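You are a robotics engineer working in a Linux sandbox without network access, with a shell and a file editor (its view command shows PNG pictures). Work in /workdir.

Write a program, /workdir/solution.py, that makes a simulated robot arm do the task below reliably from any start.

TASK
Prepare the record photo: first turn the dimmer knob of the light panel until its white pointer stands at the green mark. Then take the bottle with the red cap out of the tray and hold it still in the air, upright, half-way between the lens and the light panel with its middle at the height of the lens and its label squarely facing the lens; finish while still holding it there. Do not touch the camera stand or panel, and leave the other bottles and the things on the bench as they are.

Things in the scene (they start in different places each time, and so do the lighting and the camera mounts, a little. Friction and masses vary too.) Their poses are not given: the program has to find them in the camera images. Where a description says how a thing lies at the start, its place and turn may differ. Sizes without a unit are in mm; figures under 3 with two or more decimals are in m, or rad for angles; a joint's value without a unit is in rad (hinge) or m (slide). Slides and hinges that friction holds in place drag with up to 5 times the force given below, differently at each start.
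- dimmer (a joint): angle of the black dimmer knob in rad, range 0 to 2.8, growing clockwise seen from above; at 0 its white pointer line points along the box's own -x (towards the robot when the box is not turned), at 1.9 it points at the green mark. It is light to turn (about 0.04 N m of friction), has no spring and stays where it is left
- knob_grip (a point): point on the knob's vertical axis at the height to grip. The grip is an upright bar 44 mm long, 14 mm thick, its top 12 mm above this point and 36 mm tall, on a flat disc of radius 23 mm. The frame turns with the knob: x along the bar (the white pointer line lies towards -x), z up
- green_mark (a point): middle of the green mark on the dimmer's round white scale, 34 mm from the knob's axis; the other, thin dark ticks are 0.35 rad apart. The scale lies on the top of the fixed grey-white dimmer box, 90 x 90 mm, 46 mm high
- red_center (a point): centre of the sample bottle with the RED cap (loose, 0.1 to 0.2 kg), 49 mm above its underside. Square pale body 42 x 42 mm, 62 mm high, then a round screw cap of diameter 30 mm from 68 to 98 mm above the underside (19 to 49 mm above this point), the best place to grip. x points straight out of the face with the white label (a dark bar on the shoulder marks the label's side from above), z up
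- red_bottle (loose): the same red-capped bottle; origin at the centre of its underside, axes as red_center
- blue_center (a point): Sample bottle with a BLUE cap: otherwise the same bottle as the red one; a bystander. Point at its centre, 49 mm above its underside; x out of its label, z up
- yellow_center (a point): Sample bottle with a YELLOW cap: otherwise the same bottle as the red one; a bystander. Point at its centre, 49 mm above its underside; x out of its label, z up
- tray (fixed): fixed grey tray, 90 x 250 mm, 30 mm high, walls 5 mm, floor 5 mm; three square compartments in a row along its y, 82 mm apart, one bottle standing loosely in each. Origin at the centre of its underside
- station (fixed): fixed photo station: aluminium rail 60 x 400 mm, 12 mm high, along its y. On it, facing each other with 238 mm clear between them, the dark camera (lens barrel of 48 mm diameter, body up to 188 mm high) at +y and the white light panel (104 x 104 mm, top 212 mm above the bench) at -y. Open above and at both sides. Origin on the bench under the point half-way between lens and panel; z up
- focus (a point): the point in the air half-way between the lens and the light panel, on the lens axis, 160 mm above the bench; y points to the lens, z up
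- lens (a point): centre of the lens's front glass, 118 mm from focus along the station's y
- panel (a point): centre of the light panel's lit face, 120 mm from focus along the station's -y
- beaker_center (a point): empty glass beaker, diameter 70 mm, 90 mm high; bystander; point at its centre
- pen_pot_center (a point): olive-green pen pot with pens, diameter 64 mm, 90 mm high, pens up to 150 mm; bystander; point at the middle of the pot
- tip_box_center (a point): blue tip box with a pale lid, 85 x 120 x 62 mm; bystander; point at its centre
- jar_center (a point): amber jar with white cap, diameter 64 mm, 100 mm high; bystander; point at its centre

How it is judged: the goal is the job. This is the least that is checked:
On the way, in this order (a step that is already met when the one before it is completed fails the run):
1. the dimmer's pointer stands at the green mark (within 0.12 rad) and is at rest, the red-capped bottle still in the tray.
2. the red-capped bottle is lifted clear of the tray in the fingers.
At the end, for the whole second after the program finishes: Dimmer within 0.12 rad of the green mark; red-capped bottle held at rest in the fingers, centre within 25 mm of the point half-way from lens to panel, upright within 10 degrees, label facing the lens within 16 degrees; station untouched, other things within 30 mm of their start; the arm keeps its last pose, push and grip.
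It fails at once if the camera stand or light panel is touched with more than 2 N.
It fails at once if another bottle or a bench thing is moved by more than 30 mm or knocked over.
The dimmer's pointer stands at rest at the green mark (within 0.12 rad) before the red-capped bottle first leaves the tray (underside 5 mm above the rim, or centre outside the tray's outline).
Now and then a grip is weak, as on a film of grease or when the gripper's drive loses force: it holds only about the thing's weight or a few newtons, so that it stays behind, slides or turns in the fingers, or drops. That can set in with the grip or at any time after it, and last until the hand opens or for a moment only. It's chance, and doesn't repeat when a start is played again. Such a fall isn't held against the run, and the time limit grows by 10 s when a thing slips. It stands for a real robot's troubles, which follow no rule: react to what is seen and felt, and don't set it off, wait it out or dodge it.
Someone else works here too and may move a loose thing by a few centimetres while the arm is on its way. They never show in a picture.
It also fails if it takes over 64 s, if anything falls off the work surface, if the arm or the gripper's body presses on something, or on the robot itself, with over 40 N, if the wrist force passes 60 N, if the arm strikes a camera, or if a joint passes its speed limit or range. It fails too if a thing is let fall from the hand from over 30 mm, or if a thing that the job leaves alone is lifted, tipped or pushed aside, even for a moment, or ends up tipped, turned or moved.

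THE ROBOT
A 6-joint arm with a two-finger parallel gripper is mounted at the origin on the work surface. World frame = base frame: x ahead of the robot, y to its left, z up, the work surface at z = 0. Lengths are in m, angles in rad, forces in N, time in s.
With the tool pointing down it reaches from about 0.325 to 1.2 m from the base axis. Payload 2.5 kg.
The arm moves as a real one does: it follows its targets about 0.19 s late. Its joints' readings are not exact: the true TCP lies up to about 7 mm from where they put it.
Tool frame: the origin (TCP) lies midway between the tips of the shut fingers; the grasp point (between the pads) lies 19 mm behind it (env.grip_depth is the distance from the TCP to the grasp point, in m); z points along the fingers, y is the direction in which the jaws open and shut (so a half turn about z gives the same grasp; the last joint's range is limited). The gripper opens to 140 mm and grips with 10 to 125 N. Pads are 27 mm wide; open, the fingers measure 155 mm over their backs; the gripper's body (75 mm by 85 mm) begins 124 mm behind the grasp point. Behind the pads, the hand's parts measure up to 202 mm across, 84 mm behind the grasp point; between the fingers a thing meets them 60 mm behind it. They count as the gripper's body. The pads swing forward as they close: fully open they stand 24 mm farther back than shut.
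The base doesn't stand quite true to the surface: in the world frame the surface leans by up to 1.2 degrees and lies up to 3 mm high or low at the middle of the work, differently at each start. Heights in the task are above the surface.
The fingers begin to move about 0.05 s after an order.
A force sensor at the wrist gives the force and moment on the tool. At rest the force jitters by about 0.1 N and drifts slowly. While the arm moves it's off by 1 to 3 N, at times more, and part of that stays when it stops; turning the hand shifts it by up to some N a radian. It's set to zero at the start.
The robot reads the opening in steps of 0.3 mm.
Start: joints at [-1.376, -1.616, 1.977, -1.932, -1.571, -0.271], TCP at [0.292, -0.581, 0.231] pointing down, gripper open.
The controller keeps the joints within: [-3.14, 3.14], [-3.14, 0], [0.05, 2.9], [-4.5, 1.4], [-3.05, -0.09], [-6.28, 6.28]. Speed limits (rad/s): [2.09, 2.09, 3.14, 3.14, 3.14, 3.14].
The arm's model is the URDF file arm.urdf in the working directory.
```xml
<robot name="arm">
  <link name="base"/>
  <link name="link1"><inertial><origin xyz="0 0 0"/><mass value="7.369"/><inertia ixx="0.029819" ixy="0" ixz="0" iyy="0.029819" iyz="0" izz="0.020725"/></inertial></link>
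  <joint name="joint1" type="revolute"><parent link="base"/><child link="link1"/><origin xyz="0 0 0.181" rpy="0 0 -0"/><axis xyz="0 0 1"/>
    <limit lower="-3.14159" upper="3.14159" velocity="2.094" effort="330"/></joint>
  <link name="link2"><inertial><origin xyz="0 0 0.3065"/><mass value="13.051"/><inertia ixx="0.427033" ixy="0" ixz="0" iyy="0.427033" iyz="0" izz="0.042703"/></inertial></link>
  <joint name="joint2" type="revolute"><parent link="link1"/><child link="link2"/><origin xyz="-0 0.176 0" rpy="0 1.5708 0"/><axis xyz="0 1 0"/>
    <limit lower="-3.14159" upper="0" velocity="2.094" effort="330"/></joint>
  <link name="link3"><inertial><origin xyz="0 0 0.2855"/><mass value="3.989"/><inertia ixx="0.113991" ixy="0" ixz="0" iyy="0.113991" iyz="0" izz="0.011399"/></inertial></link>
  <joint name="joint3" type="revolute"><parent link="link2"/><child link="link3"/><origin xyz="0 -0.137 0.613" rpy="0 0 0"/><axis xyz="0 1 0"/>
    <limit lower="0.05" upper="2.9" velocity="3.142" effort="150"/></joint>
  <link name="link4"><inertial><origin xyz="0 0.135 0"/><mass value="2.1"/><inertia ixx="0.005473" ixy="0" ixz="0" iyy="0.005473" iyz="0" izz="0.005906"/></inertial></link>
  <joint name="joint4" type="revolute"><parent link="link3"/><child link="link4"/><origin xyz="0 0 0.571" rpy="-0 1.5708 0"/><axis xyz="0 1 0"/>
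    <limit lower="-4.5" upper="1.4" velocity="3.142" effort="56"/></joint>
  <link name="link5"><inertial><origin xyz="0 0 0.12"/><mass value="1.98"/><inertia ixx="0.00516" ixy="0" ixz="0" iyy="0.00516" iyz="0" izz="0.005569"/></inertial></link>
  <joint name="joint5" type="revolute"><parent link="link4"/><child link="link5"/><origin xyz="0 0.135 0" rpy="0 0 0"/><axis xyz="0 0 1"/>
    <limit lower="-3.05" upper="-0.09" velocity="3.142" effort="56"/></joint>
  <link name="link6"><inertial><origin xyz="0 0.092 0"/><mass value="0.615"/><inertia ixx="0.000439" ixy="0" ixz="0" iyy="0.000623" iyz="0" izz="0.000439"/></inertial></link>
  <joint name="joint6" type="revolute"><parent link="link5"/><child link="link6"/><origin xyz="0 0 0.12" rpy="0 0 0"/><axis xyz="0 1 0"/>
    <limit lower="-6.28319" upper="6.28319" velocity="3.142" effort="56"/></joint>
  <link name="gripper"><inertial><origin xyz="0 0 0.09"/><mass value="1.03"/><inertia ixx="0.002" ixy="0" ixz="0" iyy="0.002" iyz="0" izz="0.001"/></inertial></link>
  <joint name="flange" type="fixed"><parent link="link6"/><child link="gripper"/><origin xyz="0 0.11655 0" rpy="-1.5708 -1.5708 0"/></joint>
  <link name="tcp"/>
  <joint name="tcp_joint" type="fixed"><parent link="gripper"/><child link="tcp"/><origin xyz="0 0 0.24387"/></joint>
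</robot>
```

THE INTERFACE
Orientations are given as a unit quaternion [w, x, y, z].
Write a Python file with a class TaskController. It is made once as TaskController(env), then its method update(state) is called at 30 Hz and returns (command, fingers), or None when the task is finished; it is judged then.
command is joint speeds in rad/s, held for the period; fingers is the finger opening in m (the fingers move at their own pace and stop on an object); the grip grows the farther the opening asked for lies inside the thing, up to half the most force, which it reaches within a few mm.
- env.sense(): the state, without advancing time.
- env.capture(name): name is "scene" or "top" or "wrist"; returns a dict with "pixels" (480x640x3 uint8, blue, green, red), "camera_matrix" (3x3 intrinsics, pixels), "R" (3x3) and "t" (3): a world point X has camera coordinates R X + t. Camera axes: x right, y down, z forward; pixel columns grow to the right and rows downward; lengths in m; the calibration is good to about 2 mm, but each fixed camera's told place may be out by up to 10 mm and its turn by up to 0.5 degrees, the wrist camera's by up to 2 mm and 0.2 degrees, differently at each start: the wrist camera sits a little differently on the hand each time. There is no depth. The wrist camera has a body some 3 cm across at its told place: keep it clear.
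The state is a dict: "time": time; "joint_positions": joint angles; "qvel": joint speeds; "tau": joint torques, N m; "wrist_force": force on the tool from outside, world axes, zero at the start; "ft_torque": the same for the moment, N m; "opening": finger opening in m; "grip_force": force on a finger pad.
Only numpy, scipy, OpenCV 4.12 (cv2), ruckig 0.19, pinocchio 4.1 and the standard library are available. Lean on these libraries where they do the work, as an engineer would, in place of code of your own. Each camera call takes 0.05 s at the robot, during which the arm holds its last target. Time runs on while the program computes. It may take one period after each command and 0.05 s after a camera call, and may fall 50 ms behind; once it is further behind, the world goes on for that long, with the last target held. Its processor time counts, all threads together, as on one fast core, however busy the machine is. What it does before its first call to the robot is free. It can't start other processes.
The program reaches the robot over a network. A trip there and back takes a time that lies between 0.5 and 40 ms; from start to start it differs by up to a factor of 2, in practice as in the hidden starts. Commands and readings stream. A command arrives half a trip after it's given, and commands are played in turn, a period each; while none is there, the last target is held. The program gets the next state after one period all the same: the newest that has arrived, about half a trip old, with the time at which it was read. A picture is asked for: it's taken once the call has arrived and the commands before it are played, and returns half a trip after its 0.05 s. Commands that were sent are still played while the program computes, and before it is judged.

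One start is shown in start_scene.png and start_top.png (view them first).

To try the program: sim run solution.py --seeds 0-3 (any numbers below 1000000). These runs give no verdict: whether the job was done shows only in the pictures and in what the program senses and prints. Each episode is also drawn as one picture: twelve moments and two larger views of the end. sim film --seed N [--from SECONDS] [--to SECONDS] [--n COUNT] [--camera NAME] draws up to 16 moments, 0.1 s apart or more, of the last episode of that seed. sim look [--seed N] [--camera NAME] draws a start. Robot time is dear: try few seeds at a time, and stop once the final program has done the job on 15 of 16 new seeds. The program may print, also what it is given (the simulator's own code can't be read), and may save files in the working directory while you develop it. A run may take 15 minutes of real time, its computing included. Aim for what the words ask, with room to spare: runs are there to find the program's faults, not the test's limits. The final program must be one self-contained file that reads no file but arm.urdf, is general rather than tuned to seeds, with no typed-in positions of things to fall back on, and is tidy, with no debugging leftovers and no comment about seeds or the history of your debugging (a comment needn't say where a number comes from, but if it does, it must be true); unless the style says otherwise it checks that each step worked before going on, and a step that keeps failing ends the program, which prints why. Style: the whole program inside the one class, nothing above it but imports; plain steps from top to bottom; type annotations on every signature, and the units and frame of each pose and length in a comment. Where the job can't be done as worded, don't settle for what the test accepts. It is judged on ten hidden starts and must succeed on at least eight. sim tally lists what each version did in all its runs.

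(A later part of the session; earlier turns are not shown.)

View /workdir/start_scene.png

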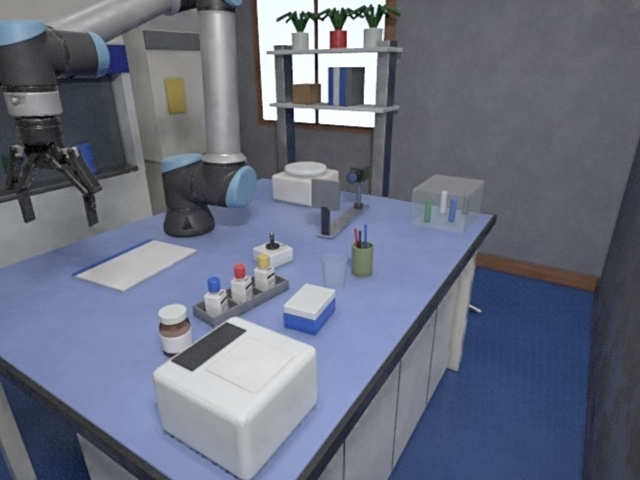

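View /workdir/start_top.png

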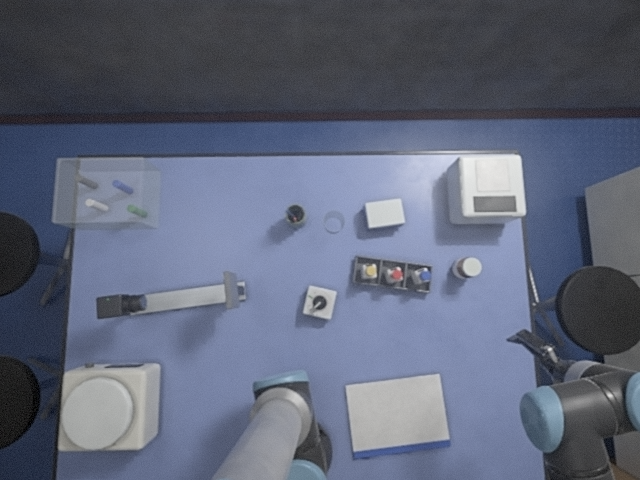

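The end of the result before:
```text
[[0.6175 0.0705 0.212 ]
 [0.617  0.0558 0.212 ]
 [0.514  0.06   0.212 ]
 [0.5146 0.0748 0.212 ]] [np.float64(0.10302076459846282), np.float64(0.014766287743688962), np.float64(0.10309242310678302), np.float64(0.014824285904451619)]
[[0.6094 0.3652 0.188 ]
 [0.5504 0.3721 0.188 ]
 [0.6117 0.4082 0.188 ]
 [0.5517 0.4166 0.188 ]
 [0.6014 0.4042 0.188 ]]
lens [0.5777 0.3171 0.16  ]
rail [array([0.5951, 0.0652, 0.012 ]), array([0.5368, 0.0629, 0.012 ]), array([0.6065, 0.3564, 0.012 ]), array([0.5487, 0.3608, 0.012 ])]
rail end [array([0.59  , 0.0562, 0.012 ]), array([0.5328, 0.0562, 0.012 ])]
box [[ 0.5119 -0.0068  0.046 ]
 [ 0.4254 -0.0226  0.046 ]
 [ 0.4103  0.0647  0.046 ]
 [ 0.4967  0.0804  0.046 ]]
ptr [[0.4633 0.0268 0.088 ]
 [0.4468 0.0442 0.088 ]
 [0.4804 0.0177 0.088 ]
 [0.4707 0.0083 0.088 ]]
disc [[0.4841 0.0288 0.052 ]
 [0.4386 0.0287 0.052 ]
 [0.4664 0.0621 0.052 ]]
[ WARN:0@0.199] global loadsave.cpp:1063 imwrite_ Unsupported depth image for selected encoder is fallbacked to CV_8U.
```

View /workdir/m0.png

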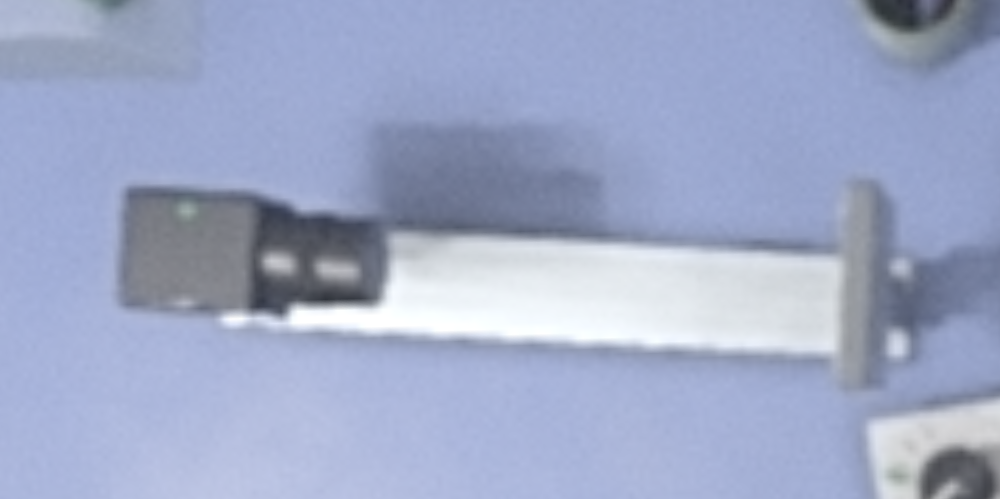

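```bash
cd /workdir; sed '/^    def run/,$d' explore.py > ex2.py; cat >> ex2.py <<'E'
    def run(s):
        s.verbose=False
        s.w=.014
        yield from s.move([.29,-.58,.36],-1.1)
        yield from s.move([.82,-.64,.36],-.79); s.snap('a','scene'); s.snap('wa')
        for n,w in [('b',.034),('c',.06)]:
            s.w=w
            for i in range(15):
                yield np.zeros(6),w
                print(round(s.st['opening'],4),end=' ')
            s.snap(n,'scene')
        yield from s.move([.82,-.64,.36],.78); s.snap('d','scene')
        pickle.dump(s.o,open('d/hand.pkl','wb'))
E
sim run ex2.py --seeds 1; cat > h.py <<'E'
import cv2,numpy as np,pickle
o=pickle.load(open('d/hand.pkl','rb'));L=[]
for n in 'abcd':
    c=o[n];P=c['camera_matrix']@np.c_[c['R'],c['t']]; a=.78; px=.0004
    A=np.array([[np.cos(a)*px,0,.82-np.cos(a)*.1],[np.sin(a)*px,0,-.64-np.sin(a)*.1],[0,-px,.36+.28],[0,0,1]])
    im=cv2.warpPerspective(c['pixels'],P@A,(500,750),flags=cv2.INTER_CUBIC|cv2.WARP_INVERSE_MAP)
    im=(255*(im/255)**.7).astype(np.uint8)
    for k in range(0,750,50): cv2.line(im,(0,k),(500,k),(0,255,255),1); cv2.putText(im,str(280-int(k*.4)),(0,k),0,.5,(0,0,255))
    for k in range(0,500,50): cv2.line(im,(k,0),(k,750),(0,255,255),1)
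    L.append(im)
cv2.imwrite('m0.png',np.hstack(L))
E
python h.py
```

View /workdir/m0.png

```text
seed 1: ran (8.12 s)
  peaks (forces smoothed over 0.04 s; joint_speed as a share of its limit): {'wrist_N': 1.92, 'joint_speed': 0.51}
  printed:
    0.0139 0.0163 0.0239 0.0319 0.0339 0.0339 0.0339 0.0339 0.0339 0.0339 0.0339 0.0339 0.0339 0.0339 0.0339 0.0339 0.0362 0.0438 0.0521 0.0588 0.0598 0.0601 0.0601 0.0601 0.0601 0.0601 0.0601 0.0601 0.0601 0.0601 
seed 1 drawn, picture: /workdir/pics/film_5_1.png
1 run
```

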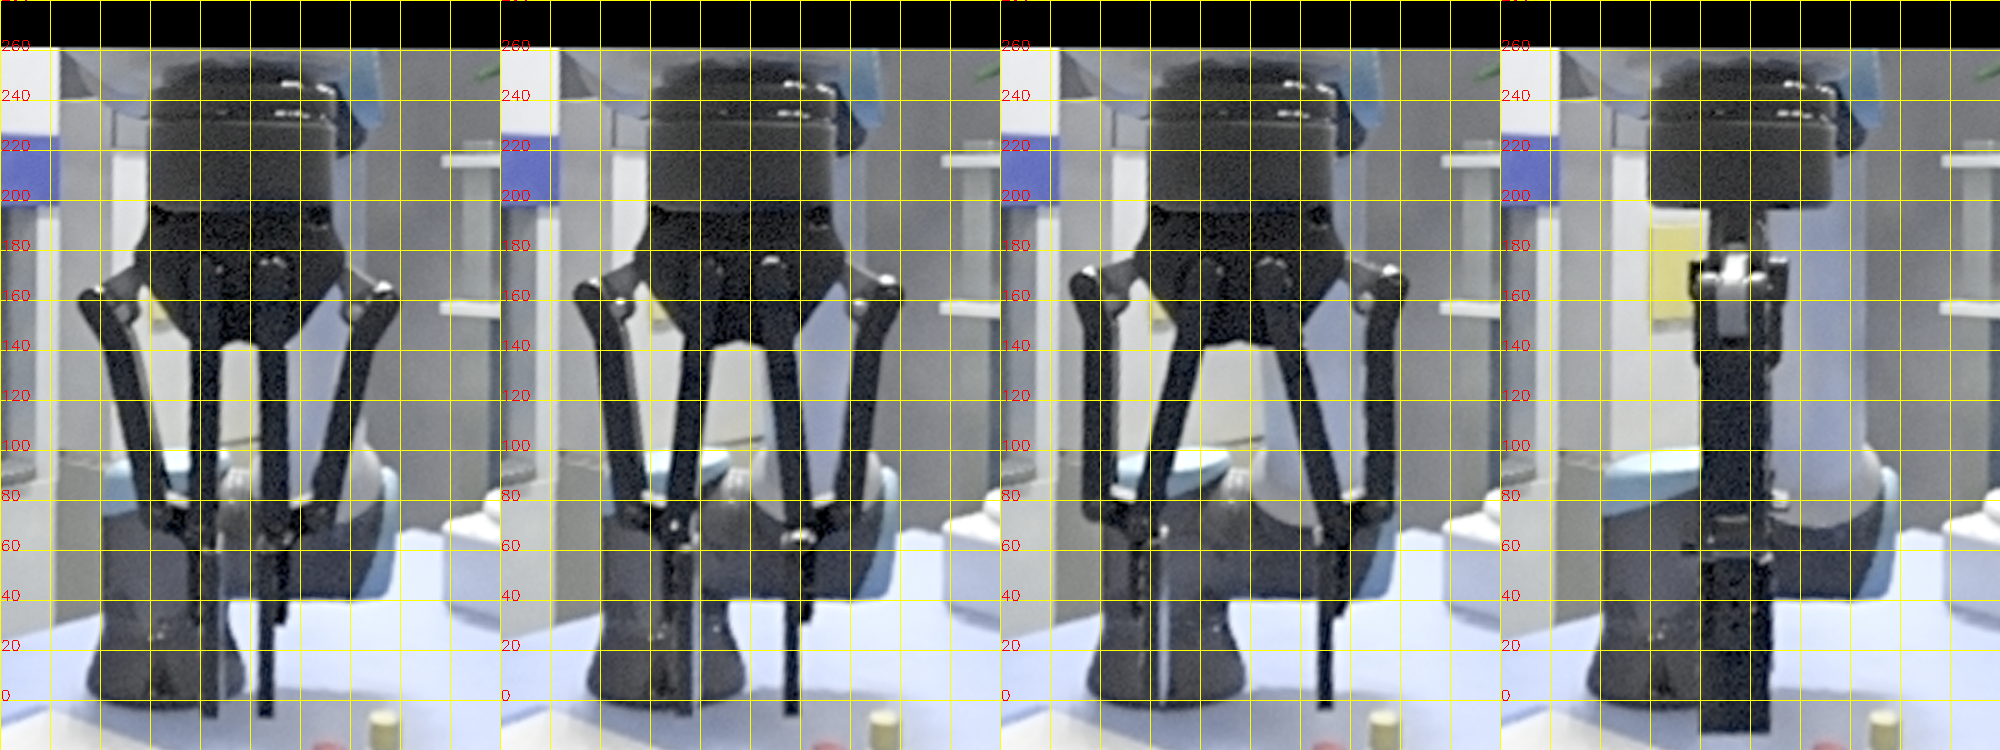

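```bash
cd /workdir; cat > solution.py <<'E'
from typing import Any, Callable, Generator

import cv2
import numpy as np
import pinocchio as pin
import ruckig
from scipy.optimize import least_squares


class TaskController:
    """Sets the dimmer, then holds the red-capped bottle between lens and light panel.

    Units are m, rad, N and s. A pose is a pin.SE3 in the world frame unless its comment names
    another frame. The steps are generators that yield one (joint speeds, opening) per period.
    """

    Steps = Generator[tuple[np.ndarray, float], None, Any]
    View = dict[str, Any]  # a picture with its calibration, see capture()
    Part = dict[str, Any]  # an upright prism of one colour, see prism()

    PERIOD = 1 / 30  # s
    TRIES = 4
    DOWN = np.diag([1.0, -1.0, -1.0])  # tool pointing down, its x along the world's x
    WORK_AREA = (0.25, 0.95, -0.65, 0.70)  # m, world: x and y bounds of the search from above
    MIN_REACH = 0.34  # m from the base axis
    TRAVEL_Z = 0.25  # m, world: TCP height at which the empty hand clears everything
    ROOM = 0.02  # m, clearance wanted between the hand and a tall thing

    KNOB_TOP = 0.088  # m above the dimmer box's underside
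    CAP_TOP = 0.098  # m above the bottle's underside
    CAP_GRIP = 0.071  # m above the bottle's underside: TCP height when the cap is gripped
    BOTTLE_MIDDLE = 0.049  # m above the bottle's underside
    FOCUS_Z = 0.160  # m above the station's origin

    # Weights on (blue, green, red) under which a part is brighter than what surrounds it.
    RED = (-0.5, -0.5, 1.0)
    GREEN = (-0.5, 1.0, -0.5)
    WHITE = (0.0, 0.5, 0.5)
    DARK = (-0.4, -0.3, -0.3)
    PALE = (-0.5, 1.0, 0.5)
    GREY = (-1.0, 0.0, 1.0)

    def __init__(self, env: Any) -> None:
        self.env = env
        self.arm = pin.buildModelFromUrdf("arm.urdf")
        self.arm_data = self.arm.createData()
        self.tcp = self.arm.getFrameId("tcp")
        cv2.setNumThreads(1)

        # Shapes in m, each in its own thing's frame, the origin on its underside. Sizes that
        # the task does not give were measured in pictures.
        mark = np.pi - 1.9  # rad, direction of the green mark in the dimmer box's frame
        self.mark_direction = mark
        self.box_shape = [
            self.block((-0.045, 0.045), (-0.045, 0.045), (0.0, 0.046), self.GREY),
            self.cylinder(0.023, (0.047, 0.052), self.DARK),
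            self.block((0.028, 0.040), (-0.0025, 0.0025), (0.047, 0.047), self.GREEN, mark),
        ]
        self.pointer_shape = [
            self.block((-0.022, -0.001), (-0.0015, 0.0015), (self.KNOB_TOP,) * 2, self.WHITE),
        ]
        self.bottle_shape = [
            self.cylinder(0.015, (0.068, self.CAP_TOP), self.RED),
            self.block((-0.021, 0.021), (-0.021, 0.021), (0.0, 0.061), self.PALE),
            self.block((0.0155, 0.0195), (-0.013, 0.013), (0.0625, 0.0625), self.DARK),
        ]
        self.station_shape = [
            self.block((-0.052, 0.052), (-0.136, -0.121), (0.108, 0.212), self.GREY),
            self.block((-0.030, 0.030), (0.175, 0.240), (0.132, 0.188), self.DARK),
            self.block((-0.030, 0.030), (-0.142, 0.258), (0.0, 0.012), self.GREY),
        ]

        self.state: dict[str, Any] = {}
        self.joints = np.zeros(6)  # rad, the joint target sent so far
        self.opening = 0.14  # m, the finger opening asked for
        self.station = pin.SE3.Identity()  # world
        self.pen_pot = np.zeros(3)  # m, world
        self.steps = self.job()

    def update(self, state: dict[str, Any]) -> tuple[np.ndarray, float] | None:
        self.state = state
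        try:
            return next(self.steps, None)
        except RuntimeError as reason:
            print(f"Stopped at {state['time']:.1f} s: {reason}")
            return None

    # ---------------------------------------------------------------- the job

    def job(self) -> Steps:
        self.joints = np.array(self.state["joint_positions"])
        top = self.capture("top")
        station = self.spot_station(top)  # world
        dimmer = self.spot_dimmer(top, self.WORK_AREA)  # m, world
        cap = self.spot_cap(top, self.WORK_AREA, self.CAP_TOP)  # m, world
        self.pen_pot = self.spot_pen_pot(top)

        yield from self.measure_station(station)
        yield from self.set_dimmer(dimmer)
        yield from self.show_bottle(cap)

    def measure_station(self, rough: pin.SE3) -> Steps:
        """Fix the station's pose from two wrist pictures; rough is its pose seen from above."""
        self.opening = 0.05
        yield from self.rise()
        yaw = self.nearest_yaw(self.yaw_of(rough), np.pi)
        views = []
        for eye in ([0.03, 0.00, 0.64], [-0.07, 0.08, 0.62]):  # m, station frame
            views.append((yield from self.look_from(rough.act(np.array(eye)), yaw)))
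        guess = self.scan(views[0], self.station_shape, rough, 0.03, 0.005,
                          np.linspace(-0.045, 0.045, 7), 5)[0]
        self.station, support = self.fit(views, self.station_shape, guess, 0.02, 0.01)
        self.log("station", self.station, support)
        if min(support) < 0.25:
            raise RuntimeError("the photo station does not show clearly in the wrist pictures")

    def set_dimmer(self, rough: np.ndarray) -> Steps:
        """Turn the knob until a picture shows it at the mark; rough is its place (m, world)."""
        yaw = self.yaw_of(self.hand())
        side = yield from self.look_from(np.r_[rough[:2] + [0.0, 0.07], 0.50], yaw)
        centre = self.spot_dimmer(side, self.around(rough, 0.05))  # m, world
        self.pen_pot += centre - rough  # the top camera's error is much the same for both
        views = [side, (yield from self.look_from(np.r_[centre[:2], 0.47], yaw))]
        box = self.scan(views[1], self.box_shape, self.upright(np.r_[centre[:2], 0.0], 0.0),
                        0.006, 0.002, np.arange(0, 2 * np.pi, 0.06), 2)[0]
        for attempt in range(self.TRIES + 1):
            box, support = self.fit(views, self.box_shape, box, 0.01, 0.005)
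            self.log("box", box, support)
            knob = self.scan(views[-1], self.pointer_shape, box, 0.001, 0.001,
                             np.arange(0, 2 * np.pi, 0.04), 2)[0]
            knob, pointer_support = self.fit(views[-1:], self.pointer_shape, knob, 0.0003, 0.001)
            self.log("knob", knob, pointer_support)
            if min(support + pointer_support) < 0.4:
                raise RuntimeError("the dimmer does not show clearly in the wrist picture")
            # The dimmer's angle grows clockwise, and is 0 when knob and box are turned alike.
            angle = self.wrap(self.yaw_of(box) - self.yaw_of(knob) - 1.4) + 1.4
            print(f"{self.state['time']:.1f} s: the dimmer stands at {angle:.3f} rad")
            if abs(angle - 1.9) < 0.04:
                return
            if attempt < self.TRIES:
                yield from self.turn_knob(box, self.yaw_of(knob), angle - 1.9)
                eye = np.r_[box.translation[:2], 0.47]  # m, world
                views = [(yield from self.look_from(eye, self.yaw_of(self.hand())))]
        raise RuntimeError("the dimmer knob will not stay at the green mark")

    def turn_knob(self, box: pin.SE3, bar_yaw: float, turn: float) -> Steps:
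        """Grip the bar, which lies along bar_yaw, and turn it anticlockwise by turn (rad)."""
        tip = box.act(np.array([0.0, 0.0, self.KNOB_TOP - 0.020]))  # m, world
        grips = []
        for lean in (0.0, 0.2, -0.2, 0.35, -0.35):
            for offset, width in ((0.0, 0.014), (np.pi / 2, 0.044)):  # across or along the bar
                yaw = self.nearest_yaw(bar_yaw + offset + turn / 2, np.pi) - turn / 2
                room = min(self.hand_room(self.tool(tip, yaw + a, lean), width + 0.018)
                           for a in np.linspace(0, turn, 9))
                grips.append((min(room, self.ROOM), yaw, lean, width))
        room, yaw, lean, width = max(grips, key=lambda grip: grip[0])
        self.log("grip", room, yaw, lean, width, np.array(grips)[:, 0])
        if room < 0.003:
            raise RuntimeError("there is no room for the hand at the dimmer knob")

        self.opening = width + 0.018
        yield from self.move(self.tool(np.r_[tip[:2], self.TRAVEL_Z], yaw, lean))
        yield from self.wait(0.15)
        yield from self.move(self.tool(tip + [0, 0, 0.035], yaw, lean), speed=0.3)
        if (yield from self.move(self.tool(tip, yaw, lean), speed=0.07, guarded=True)):
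            yield from self.wait(0.3)
            rest_force = np.array(self.state["wrist_force"])  # N, world
            self.log("bottom", self.capture("wrist") is None)
            self.opening = width + 0.006
            yield from self.wait(0.15)
            for self.opening in np.linspace(width + 0.006, width - 0.003, 18):
                yield self.command(self.give_way(self.hand(), rest_force))
            start = self.hand()
            for share in np.r_[self.profile(abs(turn) / 0.8, 2.5), np.ones(12)]:
                pose = pin.SE3(pin.exp3(np.array([0, 0, turn * share])) @ start.rotation,
                               self.hand().translation)
                yield self.command(self.give_way(pose, rest_force))
            self.opening = width + 0.018
            yield from self.wait(0.3)
        yield from self.rise()

    def show_bottle(self, cap: np.ndarray) -> Steps:
        """Fetch the bottle whose cap was seen at cap (m, world) and hold it at the focus."""
        for _ in range(self.TRIES):
            bottle = yield from self.find_bottle(cap)
            cap = bottle.act(np.array([0.0, 0.0, self.CAP_TOP]))
            held = yield from self.pick_bottle(bottle)
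            if held is not None and (yield from self.present_bottle(held)):
                print(f"{self.state['time']:.1f} s: the bottle is held at the focus")
                return
            self.opening = 0.05
            yield from self.wait(0.3)
            yield from self.rise()
        raise RuntimeError("the bottle keeps slipping")

    def find_bottle(self, cap: np.ndarray) -> Steps:
        """Return the bottle's pose, looking near cap (m, world)."""
        self.opening = 0.05
        view = yield from self.look_from(np.r_[cap[:2], 0.47], self.yaw_of(self.hand()))
        bottle, support = self.see_bottle(view, cap)
        self.first_view = view
        return bottle

    def see_bottle(self, view: View, cap: np.ndarray) -> tuple[pin.SE3, list[float]]:
        """Pose and support of the standing bottle whose cap is near cap (m, world)."""
        cap = self.spot_cap(view, self.around(cap, 0.07), cap[2])
        guess = self.scan(view, self.bottle_shape, self.upright(cap - [0, 0, self.CAP_TOP], 0.0),
                          0.003, 0.0015, np.arange(0, 2 * np.pi, 0.06), 2)[0]
        bottle, support = self.fit([view], self.bottle_shape, guess, 0.005, 0.005)
        self.log("bottle", bottle, support)
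        return bottle, support

    def pick_bottle(self, bottle: pin.SE3) -> Steps:
        """Grip the cap and lift a little; return the bottle's pose in the tool frame or None."""
        tip = bottle.act(np.array([0.0, 0.0, self.CAP_GRIP]))  # m, world
        yaws = self.yaw_of(bottle) + np.array([0, 0.3, -0.3, 0.6, -0.6, 0.9, -0.9, 1.2])
        rooms = [min(self.hand_room(self.tool(tip, yaw), 0.05), self.ROOM) for yaw in yaws]
        yaw = yaws[np.argmax(rooms)]
        self.log("rooms", rooms)
        yield from self.move(self.tool(np.r_[tip[:2], self.TRAVEL_Z], yaw))
        yield from self.move(self.tool(tip + [0, 0, 0.055], yaw), speed=0.3)
        view = yield from self.look()
        bottle, support = self.see_bottle(view, bottle.act(np.array([0, 0, self.CAP_TOP])))
        bottle, support = self.fit([self.first_view, view], self.bottle_shape, bottle, 0.01, 0.005)
        self.log("bottle2", bottle, support)
        tip = bottle.act(np.array([0.0, 0.0, self.CAP_GRIP]))
        yield from self.move(self.tool(tip + [0, 0, 0.04], yaw), speed=0.15)
        yield from self.move(self.tool(tip, yaw), speed=0.08, guarded=True)
        view = yield from self.look()
        bottle, support = self.fit([view], self.bottle_shape, bottle, 0.003, 0.005)
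        self.log("bottom", self.hand().actInv(bottle), support)
        self.opening = 0.034
        yield from self.wait(0.15)
        self.opening = 0.02
        yield from self.wait(0.4)
        held = self.see_held(self.capture("wrist"), self.hand().actInv(bottle))
        yield from self.move(self.tool(tip + [0, 0, 0.015], yaw), speed=0.08)
        held = self.see_held((yield from self.look()), held)
        return held

    def see_held(self, view: View, expected: pin.SE3) -> pin.SE3:
        bottle, support = self.fit([view], self.bottle_shape, view["hand"] * expected, 0.005, 0.02)
        self.log("held", view["hand"].actInv(bottle), support)
        return view["hand"].actInv(bottle)

    def present_bottle(self, held: pin.SE3) -> Steps:
        """Carry the bottle, whose pose in the tool frame is held, to the focus."""
        goal = self.station * self.upright(  # world: the bottle's x, out of its label, to the lens
            np.array([0.0, 0.0, self.FOCUS_Z - self.BOTTLE_MIDDLE]), np.pi / 2)
        yield from self.carry(goal * held.inverse())
        held = self.see_held((yield from self.look()), held)
        yield from self.wait(0.3)
        held = self.see_held((yield from self.look()), held)
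        return True

    def carry(self, goal: pin.SE3) -> Steps:
        """Take the hanging bottle to the tool pose goal, low and round the tall things."""
        start = self.hand()
        height = goal.translation[2] + 0.02  # m, world: the bottle's underside clears the caps
        a, b = np.r_[start.translation[:2], height], np.r_[goal.translation[:2], height]
        grid = np.mgrid[-0.3:0.31:0.025, -0.3:0.31:0.025].reshape(2, -1).T
        vias = (a + b) / 2 + np.c_[grid, np.zeros(len(grid))]  # m, world
        share = np.linspace(0, 1, 25)[:, None, None]
        paths = np.concatenate([a + share * (vias - a), vias + share * (b - vias)])
        room = self.room(paths - [0, 0, self.CAP_GRIP]).min(axis=0) - 0.03
        reach = np.linalg.norm(paths[..., :2], axis=2).min(axis=0)
        length = np.linalg.norm(vias - a, axis=1) + np.linalg.norm(vias - b, axis=1)
        cost = length + 50 * np.maximum(0.03 - room, 0) + 100 * (reach < self.MIN_REACH)
        best = np.argmin(cost)
        self.log("via", vias[best], room[best])
        yield from self.move(pin.SE3(start.rotation, a), speed=0.2)
        part = np.linalg.norm(vias[best] - a) / length[best]
        turned = pin.SE3.Interpolate(start, goal, part).rotation
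        yield from self.move(pin.SE3(turned, vias[best]), speed=0.3)
        yield from self.move(pin.SE3(goal.rotation, b), speed=0.3)
        yield from self.move(goal, speed=0.1)

    def log(self, *a: Any) -> None:
        pass

    # ---------------------------------------------------------------- clearance

    def room(self, points: np.ndarray) -> np.ndarray:
        """Distance (m) from points (m, world) to the nearest tall thing: panel, camera, pens."""
        local = (points - self.station.translation) @ self.station.rotation  # m, station frame
        gaps = []
        for low, high in (([-0.052, -0.140, 0.0], [0.052, -0.120, 0.212]),
                          ([-0.032, 0.118, 0.0], [0.032, 0.245, 0.190])):
            outside = np.maximum(np.maximum(low - local, local - high), 0)
            gaps.append(np.linalg.norm(outside, axis=-1))
        beside = np.linalg.norm(points[..., :2] - self.pen_pot[:2], axis=-1) - 0.042
        gaps.append(np.hypot(np.maximum(beside, 0), np.maximum(points[..., 2] - 0.152, 0)))
        return np.min(gaps, axis=0)

    def hand_room(self, pose: pin.SE3, opening: float) -> float:
        """Clearance (m) of the hand at the tool pose, open by opening (m)."""
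        points = np.concatenate(self.hand_pieces(opening, 9))  # m, tool frame
        return float(self.room(points @ pose.rotation.T + pose.translation).min())

    @staticmethod
    def hand_pieces(opening: float, samples: int) -> list[np.ndarray]:
        """Points (m, tool frame) that fill the two pads, the two linkages and the body."""
        gap = opening / 2
        u, v, w = np.mgrid[0:1:samples * 1j, 0:1:samples * 1j, 0:1:samples * 1j].reshape(3, -1)
        pieces = []
        # Half thickness, then (inner y, outer y, z) at the piece's front and at its back.
        for half, front, back in ((0.014, (gap, gap + 0.008, 0.0), (gap, gap + 0.014, -0.07)),
                                  (0.018, (gap, gap + 0.033, -0.065), (0.005, 0.068, -0.17)),
                                  (0.038, (0.0, 0.043, -0.143), (0.0, 0.043, -0.244))):
            inner, outer, z = np.outer(front, 1 - w) + np.outer(back, w)
            for side in (-1, 1):
                pieces.append(np.c_[half * (2 * u - 1), side * (inner + v * (outer - inner)), z])
        return pieces

    # ---------------------------------------------------------------- rough search in pictures

    def spot_station(self, view: View) -> pin.SE3:
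        """The station's pose, tried at every turn about the darkest patches of a picture."""
        image, to_world = self.plan_view(view, self.WORK_AREA, 0.188)
        darkness = -self.ring_mean(image.mean(axis=2), 0.0, 0.028)
        darkness += 0.5 * self.ring_mean(image.mean(axis=2), 0.06, 0.08)
        found = []
        for _ in range(5):
            row, column = np.unravel_index(darkness.argmax(), darkness.shape)
            cv2.circle(darkness, (int(column), int(row)), 35, -1e3, -1)
            body = to_world @ [column, row, 1.0]  # m, world: perhaps the camera's body
            yaws = np.arange(0, 2 * np.pi, 0.03)
            poses = [self.upright(np.r_[body[:2], 0.0], yaw) * self.upright([0, -along, 0], 0.0)
                     for yaw in yaws for along in (0.19, 0.205)]
            scores = self.contrast(view, self.station_shape, poses, 2)
            found.append(self.scan(view, self.station_shape, poses[scores.argmax()],
                                   0.009, 0.003, np.linspace(-0.03, 0.03, 5), 1.5))
        pose, score = max(found, key=lambda pair: pair[1])
        self.log("top station", pose, [f[1] for f in found])
        return pose

    def spot_dimmer(self, view: View, area: tuple[float, ...]) -> np.ndarray:
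        """Place (m, world) of a black disc that is white all round."""
        image, to_world = self.plan_view(view, area, 0.052)
        red = np.log(image[..., 2] + 10)
        white = red - 2 * np.abs(np.log(image[..., 0] + 10) - red)
        mean = self.ring_mean(white, 0.029, 0.041)
        spread = np.sqrt(np.abs(self.ring_mean(white ** 2, 0.029, 0.041) - mean ** 2))
        place, score = self.peak(mean - spread - self.ring_mean(red, 0.0, 0.021), to_world)
        self.log("spot dimmer", place, score)
        return place

    def spot_cap(self, view: View, area: tuple[float, ...], height: float) -> np.ndarray:
        """Place (m, world) of the red cap, taken to be at height (m, world)."""
        image, to_world = self.plan_view(view, area, height)
        redness = (image[..., 2] - image[..., :2].max(axis=2)) / (image[..., 2] + 30)
        place, score = self.peak(self.ring_mean(np.maximum(redness, 0), 0.0, 0.015), to_world)
        self.log("spot cap", place, score)
        return place

    def spot_pen_pot(self, view: View) -> np.ndarray:
        """Place (m, world) of the olive pot's rim."""
        image, to_world = self.plan_view(view, self.WORK_AREA, 0.08)
        blue, green, red = np.moveaxis(image, 2, 0)
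        olive = np.clip((green - blue) / (green + 20), -0.1, 0.15) * (red < green + 8)
        place, score = self.peak(self.ring_mean(olive, 0.018, 0.034), to_world)
        self.log("spot pot", place, score)
        return place

    @staticmethod
    def plan_view(view: View, area: tuple[float, ...], z: float) -> tuple[np.ndarray, np.ndarray]:
        """The level plane at z over area (m, world) at 2 mm a pixel, and its map to the world."""
        x0, x1, y0, y1 = area
        to_world = np.array([[0.002, 0, x0], [0, 0.002, y0], [0, 0, z], [0, 0, 1]])
        size = (round((x1 - x0) / 0.002), round((y1 - y0) / 0.002))
        image = cv2.warpPerspective(view["image"], view["projection"] @ to_world, size,
                                    flags=cv2.INTER_LINEAR | cv2.WARP_INVERSE_MAP,
                                    borderMode=cv2.BORDER_REPLICATE)
        return image, to_world[:3]

    @staticmethod
    def ring_mean(image: np.ndarray, inner: float, outer: float) -> np.ndarray:
        """Mean of a plan view over a ring, radii in m, about each of its pixels."""
        size = int(outer / 0.002)
        radius = 0.002 * np.hypot(*np.mgrid[-size:size + 1, -size:size + 1])
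        ring = (radius >= inner) & (radius <= outer)
        return cv2.filter2D(image, -1, ring / ring.sum())

    @staticmethod
    def peak(scores: np.ndarray, to_world: np.ndarray) -> tuple[np.ndarray, float]:
        """Place (m, world) and value of the highest score of a plan view."""
        _, score, _, pixel = cv2.minMaxLoc(scores)
        return to_world @ [*pixel, 1.0], score

    @staticmethod
    def around(place: np.ndarray, radius: float) -> tuple[float, ...]:
        """The square area (m, world) that reaches radius (m) from place."""
        return place[0] - radius, place[0] + radius, place[1] - radius, place[1] + radius

    # ---------------------------------------------------------------- fitting shapes to pictures

    @staticmethod
    def prism(rim: np.ndarray, normals: np.ndarray, z: tuple[float, float],
              colour: tuple[float, ...]) -> Part:
        """rim holds the outline's xy and z the bottom and top, in m in the thing's frame."""
        return {"rim": rim, "normals": np.c_[normals, np.zeros(len(rim))], "z": z,
                "colour": np.array(colour)}

    def cylinder(self, radius: float, z: tuple[float, float], colour: tuple[float, ...]) -> Part:
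        """A round prism on the thing's z axis, lengths in m."""
        angles = np.linspace(0, 2 * np.pi, 40, endpoint=False)
        normals = np.c_[np.cos(angles), np.sin(angles)]
        return self.prism(radius * normals, normals, z, colour)

    def block(self, x: tuple[float, float], y: tuple[float, float], z: tuple[float, float],
              colour: tuple[float, ...], yaw: float = 0.0) -> Part:
        """A box between these bounds (m, thing's frame), turned by yaw about the thing's z."""
        corners = np.array([[x[0], y[0]], [x[1], y[0]], [x[1], y[1]], [x[0], y[1]]])
        rim, normals = [], []
        for corner, side in zip(corners, np.roll(corners, -1, axis=0) - corners):
            length = np.linalg.norm(side)
            count = max(2, round(20 * length / (x[1] - x[0] + y[1] - y[0])))
            rim += [corner + share * side for share in np.linspace(0.1, 0.9, count)]
            normals += [[side[1] / length, -side[0] / length]] * count
        turn = pin.exp3(np.array([0.0, 0.0, yaw]))[:2, :2]
        return self.prism(rim @ turn.T, normals @ turn.T, z, colour)

    @staticmethod
    def project(view: View, points: np.ndarray) -> np.ndarray:
        """Pixels of points (m, world)."""
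        rays = points @ view["projection"][:, :3].T + view["projection"][:, 3]
        return rays[..., :2] / rays[..., 2:]

    def silhouette(self, view: View, part: Part, poses: list[pin.SE3]) -> tuple[np.ndarray, ...]:
        """For each pose: the part's outline (m, world), its pixels, their outward directions,
        and which of them are in the picture and not behind a finger."""
        frames = np.array([pose.homogeneous for pose in poses])
        turns, origins = frames[:, :3, :3].transpose(0, 2, 1), frames[:, None, :3, 3]
        normals = part["normals"] @ turns
        points = np.c_[part["rim"], np.full(len(part["rim"]), part["z"][1])] @ turns + origins
        wall_shows = ((view["eye"] - points) * normals).sum(axis=2, keepdims=True) > 0
        points = points - wall_shows * (part["z"][1] - part["z"][0]) * turns[:, None, 2]
        pixels = self.project(view, points)
        outward = self.project(view, points + 0.001 * normals) - pixels
        outward /= np.linalg.norm(outward, axis=2, keepdims=True)
        return points, pixels, outward, self.sample(view["clear"], pixels) > 0.99

    @staticmethod
    def sample(image: np.ndarray, pixels: np.ndarray) -> np.ndarray:
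        return cv2.remap(image, pixels.astype(np.float32), None, cv2.INTER_LINEAR)

    def contrast(self, view: View, shape: list[Part], poses: list[pin.SE3],
                 reach: float) -> np.ndarray:
        """For each pose, -1 to 1: how the parts stand out, reach pixels to each side of them."""
        scores = np.zeros(len(poses))
        for part in shape:
            _, pixels, outward, seen = self.silhouette(view, part, poses)
            step = (self.sample(view["image"], pixels - reach * outward)
                    - self.sample(view["image"], pixels + reach * outward)) @ part["colour"]
            scores += (np.tanh(step / 30) * seen).mean(axis=1)
        return scores / len(shape)

    def scan(self, view: View, shape: list[Part], pose: pin.SE3, span: float, step: float,
             turns: np.ndarray, reach: float) -> tuple[pin.SE3, float]:
        """Best of the poses shifted by up to span, in steps (m), and turned by turns (rad)."""
        shifts = np.arange(-span, span + step / 2, step)
        poses = [pin.SE3(rotation, pose.translation + [dx, dy, 0.0])
                 for rotation in [pose.rotation @ pin.exp3(np.array([0, 0, a])) for a in turns]
                 for dx in shifts for dy in shifts]
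        scores = self.contrast(view, shape, poses, reach)
        return poses[scores.argmax()], float(scores.max())

    def fit(self, views: list[View], shape: list[Part], guess: pin.SE3, height_play: float,
            tilt_play: float) -> tuple[pin.SE3, list[float]]:
        """Lay the shape's outline on the pictures' edges, starting at the pose guess, whose
        height (m) and tilt (rad) are good to about the given play. Returns the pose and, for
        each part, the share of its outline that lies on an edge."""
        play = np.array([0.05, 0.05, height_play, tilt_play, tilt_play, 0.5])

        def pose_at(change: np.ndarray) -> pin.SE3:
            return guess * pin.SE3(pin.exp3(change[3:] * play[3:]), change[:3] * play[:3])

        def misses(change: np.ndarray, matches: list[tuple]) -> np.ndarray:
            pose = pose_at(change)
            errors = [((self.project(view, local @ pose.rotation.T + pose.translation) - edge)
                       * outward).sum(axis=1) for view, local, edge, outward in matches]
            return np.concatenate(errors + [change])

        change = np.zeros(6)
        for window in (8, 4, 3):  # pixels
            pose = pose_at(change)
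            matches = []
            for view in views:
                edges = [self.edges(view, part, pose, window) for part in shape]
                points, pixels, outward, offsets = map(np.concatenate, zip(*edges))
                good = np.isfinite(offsets)
                matches.append((view, (points[good] - pose.translation) @ pose.rotation,
                                (pixels + offsets[:, None] * outward)[good], outward[good]))
            change = least_squares(misses, change, loss="cauchy", f_scale=window / 4,
                                   max_nfev=12, args=(matches,)).x
        pose = pose_at(change)
        offsets = [np.concatenate([self.edges(view, part, pose, 3)[3] for view in views])
                   for part in shape]
        return pose, [float(np.sum(np.abs(o) < 1.5) / max(len(o), 10)) for o in offsets]

    def edges(self, view: View, part: Part, pose: pin.SE3, window: int) -> tuple[np.ndarray, ...]:
        """The part's outline in view (m, world), its pixels, their outward directions, and how
        far along these the sharpest edge within window lies (pixels, nan if there is none)."""
        points, pixels, outward, seen = (a[0] for a in self.silhouette(view, part, [pose]))
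        along = np.arange(-window - 1, window + 1.1, 0.25)
        lines = pixels[:, None] + along[:, None] * outward[:, None]
        profile = self.sample(view["image"], lines) @ part["colour"]
        fall = profile[:, :-8] - profile[:, 8:]
        offsets = np.where(fall.max(axis=1) > 10, along[4:-4][fall.argmax(axis=1)], np.nan)
        return points[seen], pixels[seen], outward[seen], offsets[seen]

    # ---------------------------------------------------------------- cameras

    def capture(self, name: str) -> View:
        """A picture; "eye" is the camera's place (m, world), "hand" the tool pose then."""
        shot = self.env.capture(name)
        view = {"image": cv2.GaussianBlur(shot["pixels"].astype(np.float32), (0, 0), 0.7),
                "projection": shot["camera_matrix"] @ np.c_[shot["R"], shot["t"]],
                "eye": -shot["R"].T @ shot["t"],
                "hand": self.hand(),
                "clear": np.ones(shot["pixels"].shape[:2], np.float32)}
        if name == "wrist":
            for piece in self.hand_pieces(self.state["opening"], 2)[:4]:
                corners = self.project(view, np.array([view["hand"].act(p) for p in piece]))
                hull = cv2.convexHull(corners.astype(np.int32))
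                cv2.fillConvexPoly(view["clear"], hull, 0.0)
                cv2.polylines(view["clear"], [hull], True, 0.0, 9)
        return view

    def look(self) -> Steps:
        """Return a wrist picture taken once the arm has come to rest."""
        for _ in range(30):
            if np.abs(self.state["joint_positions"] - self.joints).max() < 0.001:
                break
            yield np.zeros(6), self.opening
        return self.capture("wrist")

    def look_from(self, eye: np.ndarray, yaw: float) -> Steps:
        """Return a wrist picture taken from eye (m, world), the tool pointing down at yaw."""
        pose = self.tool(np.zeros(3), yaw)
        yield from self.move(self.tool(eye - pose.act(self.camera_mount), yaw))
        return (yield from self.look())

    camera_mount = np.array([0.0745, 0.0253, -0.2239])

    # ---------------------------------------------------------------- motion

    def move(self, goal: pin.SE3, speed: float = 0.5, guarded: bool = False) -> Steps:
        """Take the tool straight to the pose goal at up to speed (m/s). A guarded move ends
        early, returning False, when the hand meets something."""
        start = self.hand()
        shift = goal.translation - start.translation  # m, world
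        turn = pin.log3(goal.rotation @ start.rotation.T)  # rad, world
        if abs(self.joints[5] - turn[2]) > 5.0:  # the other way round spares the last joint
            turn *= 1 - 2 * np.pi / np.linalg.norm(turn)

        def pose_at(share: float) -> pin.SE3:
            return pin.SE3(pin.exp3(turn * share) @ start.rotation,
                           start.translation + shift * share)

        path = [self.joints]
        for share in np.linspace(0, 1, 21)[1:]:
            path.append(self.solve(pose_at(share), path[-1]))
        joint_time = 20 * (np.abs(np.diff(path, axis=0)) / self.arm.velocityLimit).max() / 0.6
        duration = max(np.linalg.norm(shift) / speed, joint_time)  # s, at full speed
        rest_force = np.array(self.state["wrist_force"])  # N, world
        for share in self.profile(duration, 3.0 if speed > 0.1 else 6.0):
            if guarded and np.linalg.norm(self.state["wrist_force"] - rest_force) > 8:
                return False
            yield self.command(pose_at(share))
        return True

    def rise(self) -> Steps:
        """Take the hand straight up to the travel height."""
        pose = self.hand()
        if pose.translation[2] < self.TRAVEL_Z:
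            yield from self.move(
                pin.SE3(pose.rotation, np.r_[pose.translation[:2], self.TRAVEL_Z]), speed=0.35)
            yield from self.wait(0.1)

    def wait(self, seconds: float) -> Steps:
        for _ in range(round(seconds / self.PERIOD)):
            yield np.zeros(6), self.opening

    def give_way(self, pose: pin.SE3, rest_force: np.ndarray) -> pin.SE3:
        """The tool pose, shifted one period's worth along the level push on the hand."""
        push = (self.state["wrist_force"] - rest_force) * [1, 1, 0]  # N, world
        push -= np.clip(push, -1.5, 1.5)
        return pin.SE3(pose.rotation,
                       pose.translation + np.clip(3e-4 * push, -0.006, 0.006) * self.PERIOD)

    def profile(self, duration: float, briskness: float) -> np.ndarray:
        """Share of a path done at each period, for a path that takes duration (s) at full
        speed, reached in about 1 / briskness (s)."""
        length = max(duration, 1e-4)
        request, trajectory = ruckig.InputParameter(1), ruckig.Trajectory(1)
        request.target_position = [length]
        request.max_velocity = [1.0]
        request.max_acceleration = [briskness]
        request.max_jerk = [8 * briskness]
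        ruckig.Ruckig(1).calculate(request, trajectory)
        times = np.linspace(0, trajectory.duration, int(trajectory.duration / self.PERIOD) + 2)
        return np.array([trajectory.at_time(t)[0][0] for t in times[1:]]) / length

    def command(self, pose: pin.SE3) -> tuple[np.ndarray, float]:
        """The command that takes the target to the tool pose in one period."""
        before, self.joints = self.joints, self.solve(pose, self.joints)
        return (self.joints - before) / self.PERIOD, float(self.opening)

    def solve(self, pose: pin.SE3, joints: np.ndarray) -> np.ndarray:
        """Joint angles near joints that give the tool pose."""
        for _ in range(12):
            error = pin.log6(self.forward(joints).actInv(pose)).vector
            if np.linalg.norm(error) < 1e-6:
                if np.all((joints > self.arm.lowerPositionLimit + 0.03)
                          & (joints < self.arm.upperPositionLimit - 0.03)):
                    return joints
                break
            jacobian = pin.computeFrameJacobian(self.arm, self.arm_data, joints, self.tcp)
            joints = joints + np.linalg.solve(jacobian, error)
        raise RuntimeError(f"the arm cannot reach {np.round(pose.translation, 3)}")

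    def forward(self, joints: np.ndarray) -> pin.SE3:
        """The tool pose at these joint angles."""
        pin.framesForwardKinematics(self.arm, self.arm_data, joints)
        return self.arm_data.oMf[self.tcp].copy()

    def hand(self) -> pin.SE3:
        """The tool pose of the present target."""
        return self.forward(self.joints)

    # ---------------------------------------------------------------- poses and angles

    def tool(self, tip: np.ndarray, yaw: float, lean: float = 0.0) -> pin.SE3:
        """Tool pose with the TCP at tip (m, world), pointing down with its x at yaw, then
        leant about the jaws' axis so that the wrist moves towards that x."""
        return pin.SE3(pin.rpy.rpyToMatrix(0.0, lean, yaw) @ self.DOWN, np.array(tip, float))

    @staticmethod
    def upright(origin: np.ndarray, yaw: float) -> pin.SE3:
        """Pose at origin (m), turned by yaw about z."""
        return pin.SE3(pin.rpy.rpyToMatrix(0.0, 0.0, yaw), np.array(origin, float))

    @staticmethod
    def yaw_of(pose: pin.SE3) -> float:
        """Direction (rad) of the pose's x seen from above."""
        return float(np.arctan2(pose.rotation[1, 0], pose.rotation[0, 0]))

    def nearest_yaw(self, yaw: float, period: float) -> float:
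        """The yaw, give or take whole periods (rad), that is nearest to the hand's."""
        return yaw + period * round((self.yaw_of(self.hand()) - yaw) / period)

    @staticmethod
    def wrap(angle: float) -> float:
        return (angle + np.pi) % (2 * np.pi) - np.pi
E
cat > tail.py <<'E'

import pickle as _pk, time as _t
np.set_printoptions(precision=4,suppress=True,linewidth=200)
_Base=TaskController
def _f(a):
    if isinstance(a,pin.SE3): return 'xyz%s rpy%s'%(np.round(a.translation*1000,1),np.round(np.degrees(pin.rpy.matrixToRpy(a.rotation)),1))
    if isinstance(a,(list,np.ndarray)): return str(np.round(np.array(a,float),3))
    if isinstance(a,float): return '%.3f'%a
    return str(a)
class TaskController(_Base):
    def __init__(s,env):
        s.rec={'views':[],'st':[],'log':[]}; s.name='d/run_%d.pkl'%(_t.time()*1000)
        super().__init__(env); print(s.name)
    def log(s,*a):
        print('  %.1f [v%d]'%(s.state.get('time',0),len(s.rec['views'])-1),*map(_f,a))
    def capture(s,name):
        class E:
            def capture(_,n):
                c=real.capture(n); s.rec['views'].append(dict(c,name=n,q=s.joints.copy(),opening=s.state['opening'],time=s.state['time'])); return c
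        real=s.env; s.env=E()
        try: return super().capture(name)
        finally: s.env=real
    def fit(s,views,shape,*a):
        r=super().fit(views,shape,*a)
        s.rec['log'].append((len(s.rec['views'])-1,[s.silhouette(views[-1],p,[r[0]])[1][0] for p in shape],views[-1]['clear'][::2,::2]>0))
        return r
    def update(s,st):
        s.rec['st'].append(np.r_[st['time'],st['wrist_force'],st['opening'],st['grip_force'],s.opening,s.hand().translation,st['ft_torque']])
        r=super().update(st)
        if r is None: _pk.dump(s.rec,open(s.name,'wb'))
        return r
E
cat > off.py <<'E'
import pickle,glob,time
exec(open('solution.py').read()+open('tail.py').read())
class Env:
    def capture(s,n): return s.c
env=Env();T=TaskController(env);T.state={'time':0,'opening':.03}
def V(c,n='wrist',w=.03):
    env.c=c;T.joints=c.get('q',np.zeros(6));T.state['opening']=c.get('opening',w);return T.capture(c.get('name',n))
E
cat > t1.py <<'E'
exec(open('off.py').read())
for f in sorted(glob.glob('d/ex_*')):
    o=pickle.load(open(f,'rb')); top=V(o['top'],'top'); t=time.process_time()
    st=T.spot_station(top);print(time.process_time()-t); d=T.spot_dimmer(top,T.WORK_AREA); cap=T.spot_cap(top,T.WORK_AREA,.103); T.spot_pen_pot(top);print(time.process_time()-t)
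    v=[V(o[n]) for n in('st1','st2','dim0')]
    g=T.scan(v[0],T.station_shape,st,.03,.005,np.linspace(-.045,.045,7),5);T.log(*g)
    T.log(*T.fit(v,T.station_shape,g[0],.02,.01));print(time.process_time()-t)
    c=T.spot_dimmer(v[2],T.around(d,.05))
    b=T.scan(v[2],T.box_shape,T.upright(np.r_[c[:2],0],0),.006,.002,np.arange(0,6.28,.06),2);T.log(*b)
    b=T.fit(v,T.box_shape,b[0],.01,.005);T.log(*b)
    k=T.scan(v[2],T.pointer_shape,b[0],.002,.001,np.arange(0,6.28,.04),2);T.log(*k)
    T.log(*T.fit(v,T.pointer_shape,k[0],.01,.001))
    r=[V(o[n],w=.05) for n in('red0','red1')]
    b=T.see_bottle(r[0],cap);b=T.see_bottle(r[1],cap);T.log(*T.fit(r,T.bottle_shape,b[0],.01,.005))
E
python t1.py
```

```text
d/run_1799216363928.pkl
  0.0 [v0] top station xyz[ 696.7 -354.7    0. ] rpy[   0.     0.  -170.9] [0.213 0.108 0.286 0.105 0.222]
0.1761049429999999
  0.0 [v0] spot dimmer [0.454 0.032 0.052] 0.523
  0.0 [v0] spot cap [ 0.404 -0.398  0.103] 0.257
  0.0 [v0] spot pot [ 0.828 -0.646  0.08 ] 0.014
0.2516922879999999
  0.0 [v3] xyz[ 666.7 -384.7    0. ] rpy[   0.     0.  -173.5] 0.000
  0.0 [v3] xyz[ 666.7 -384.7    0. ] rpy[   0.     0.  -173.5] [0. 0. 0.]
0.34160936799999986
  0.0 [v3] spot dimmer [0.464 0.028 0.052] 0.761
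  0.0 [v3] xyz[462.  28.   0.] rpy[ 0.  -0.  10.3] 0.786
  0.0 [v3] xyz[462.   28.9  -3.8] rpy[-0.1  0.   9.8] [0.547 0.588 0.85 ]
  0.0 [v3] xyz[464.   26.9  -3.8] rpy[ -0.   -0.  -45.4] 0.955
  0.0 [v3] xyz[464.1  26.   -0.5] rpy[ -0.   -0.  -47.3] [0.921]
  0.0 [v5] spot cap [ 0.416 -0.406  0.103] 0.457
  0.0 [v5] bottle xyz[ 425.4 -392.3  -43.8] rpy[  3.   -2.5 -10.1] [0.85  0.525 0.35 ]
  0.0 [v5] spot cap [ 0.414 -0.406  0.103] 0.467
  0.0 [v5] bottle xyz[ 429.9 -401.7  -23.1] rpy[  3.1  -6.  -27. ] [0.725 0.15  0.425]
  0.0 [v5] xyz[ 426.9 -398.6  -16.1] rpy[  4.5  -4.3 -21. ] [0.725 0.312 0.325]
  0.0 [v6] top station xyz[625.5 142.5   0. ] rpy[  0.    0.  -11.1] [0.181 0.299 0.227 0.202 0.166]
0.16545932399999996
  0.0 [v6] spot dimmer [0.484 0.054 0.052] 0.622
  0.0 [v6] spot cap [ 0.646 -0.224  0.103] 0.277
  0.0 [v6] spot pot [0.73  0.034 0.08 ] 0.014
0.23624072000000007
  0.0 [v9] xyz[630.5 172.5   0. ] rpy[ 0.   0.  -9.3] 0.479
  0.0 [v9] xyz[629.4 173.2  -5.1] rpy[-0.7  1.  -8.9] [0.375 0.6   0.646]
0.323708125
  0.0 [v9] spot dimmer [0.484 0.056 0.052] 0.513
  0.0 [v9] xyz[482.  56.   0.] rpy[  0.    0.  -12.8] 0.760
  0.0 [v9] xyz[482.8  55.3  -3.9] rpy[  0.1  -0.  -12.2] [0.551 0.567 0.85 ]
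  0.0 [v9] xyz[484.8  53.3  -3.9] rpy[  0.1   0.  -72. ] 0.967
  0.0 [v9] xyz[484.4  52.4  -1.1] rpy[  0.1   0.  -75.2] [0.987]
  0.0 [v11] spot cap [ 0.652 -0.224  0.103] 0.430
  0.0 [v11] bottle xyz[ 658.2 -214.3  -31.7] rpy[-1.6 -1.4 35.3] [0.575 0.725 0.2  ]
  0.0 [v11] spot cap [ 0.65  -0.226  0.103] 0.443
  0.0 [v11] bottle xyz[ 650.5 -222.3   -9.3] rpy[ 0.8  0.8 37.2] [0.775 0.75  0.075]
  0.0 [v11] xyz[ 650.4 -221.8   -8.3] rpy[ 0.9  0.7 37.3] [0.638 0.75  0.062]
```

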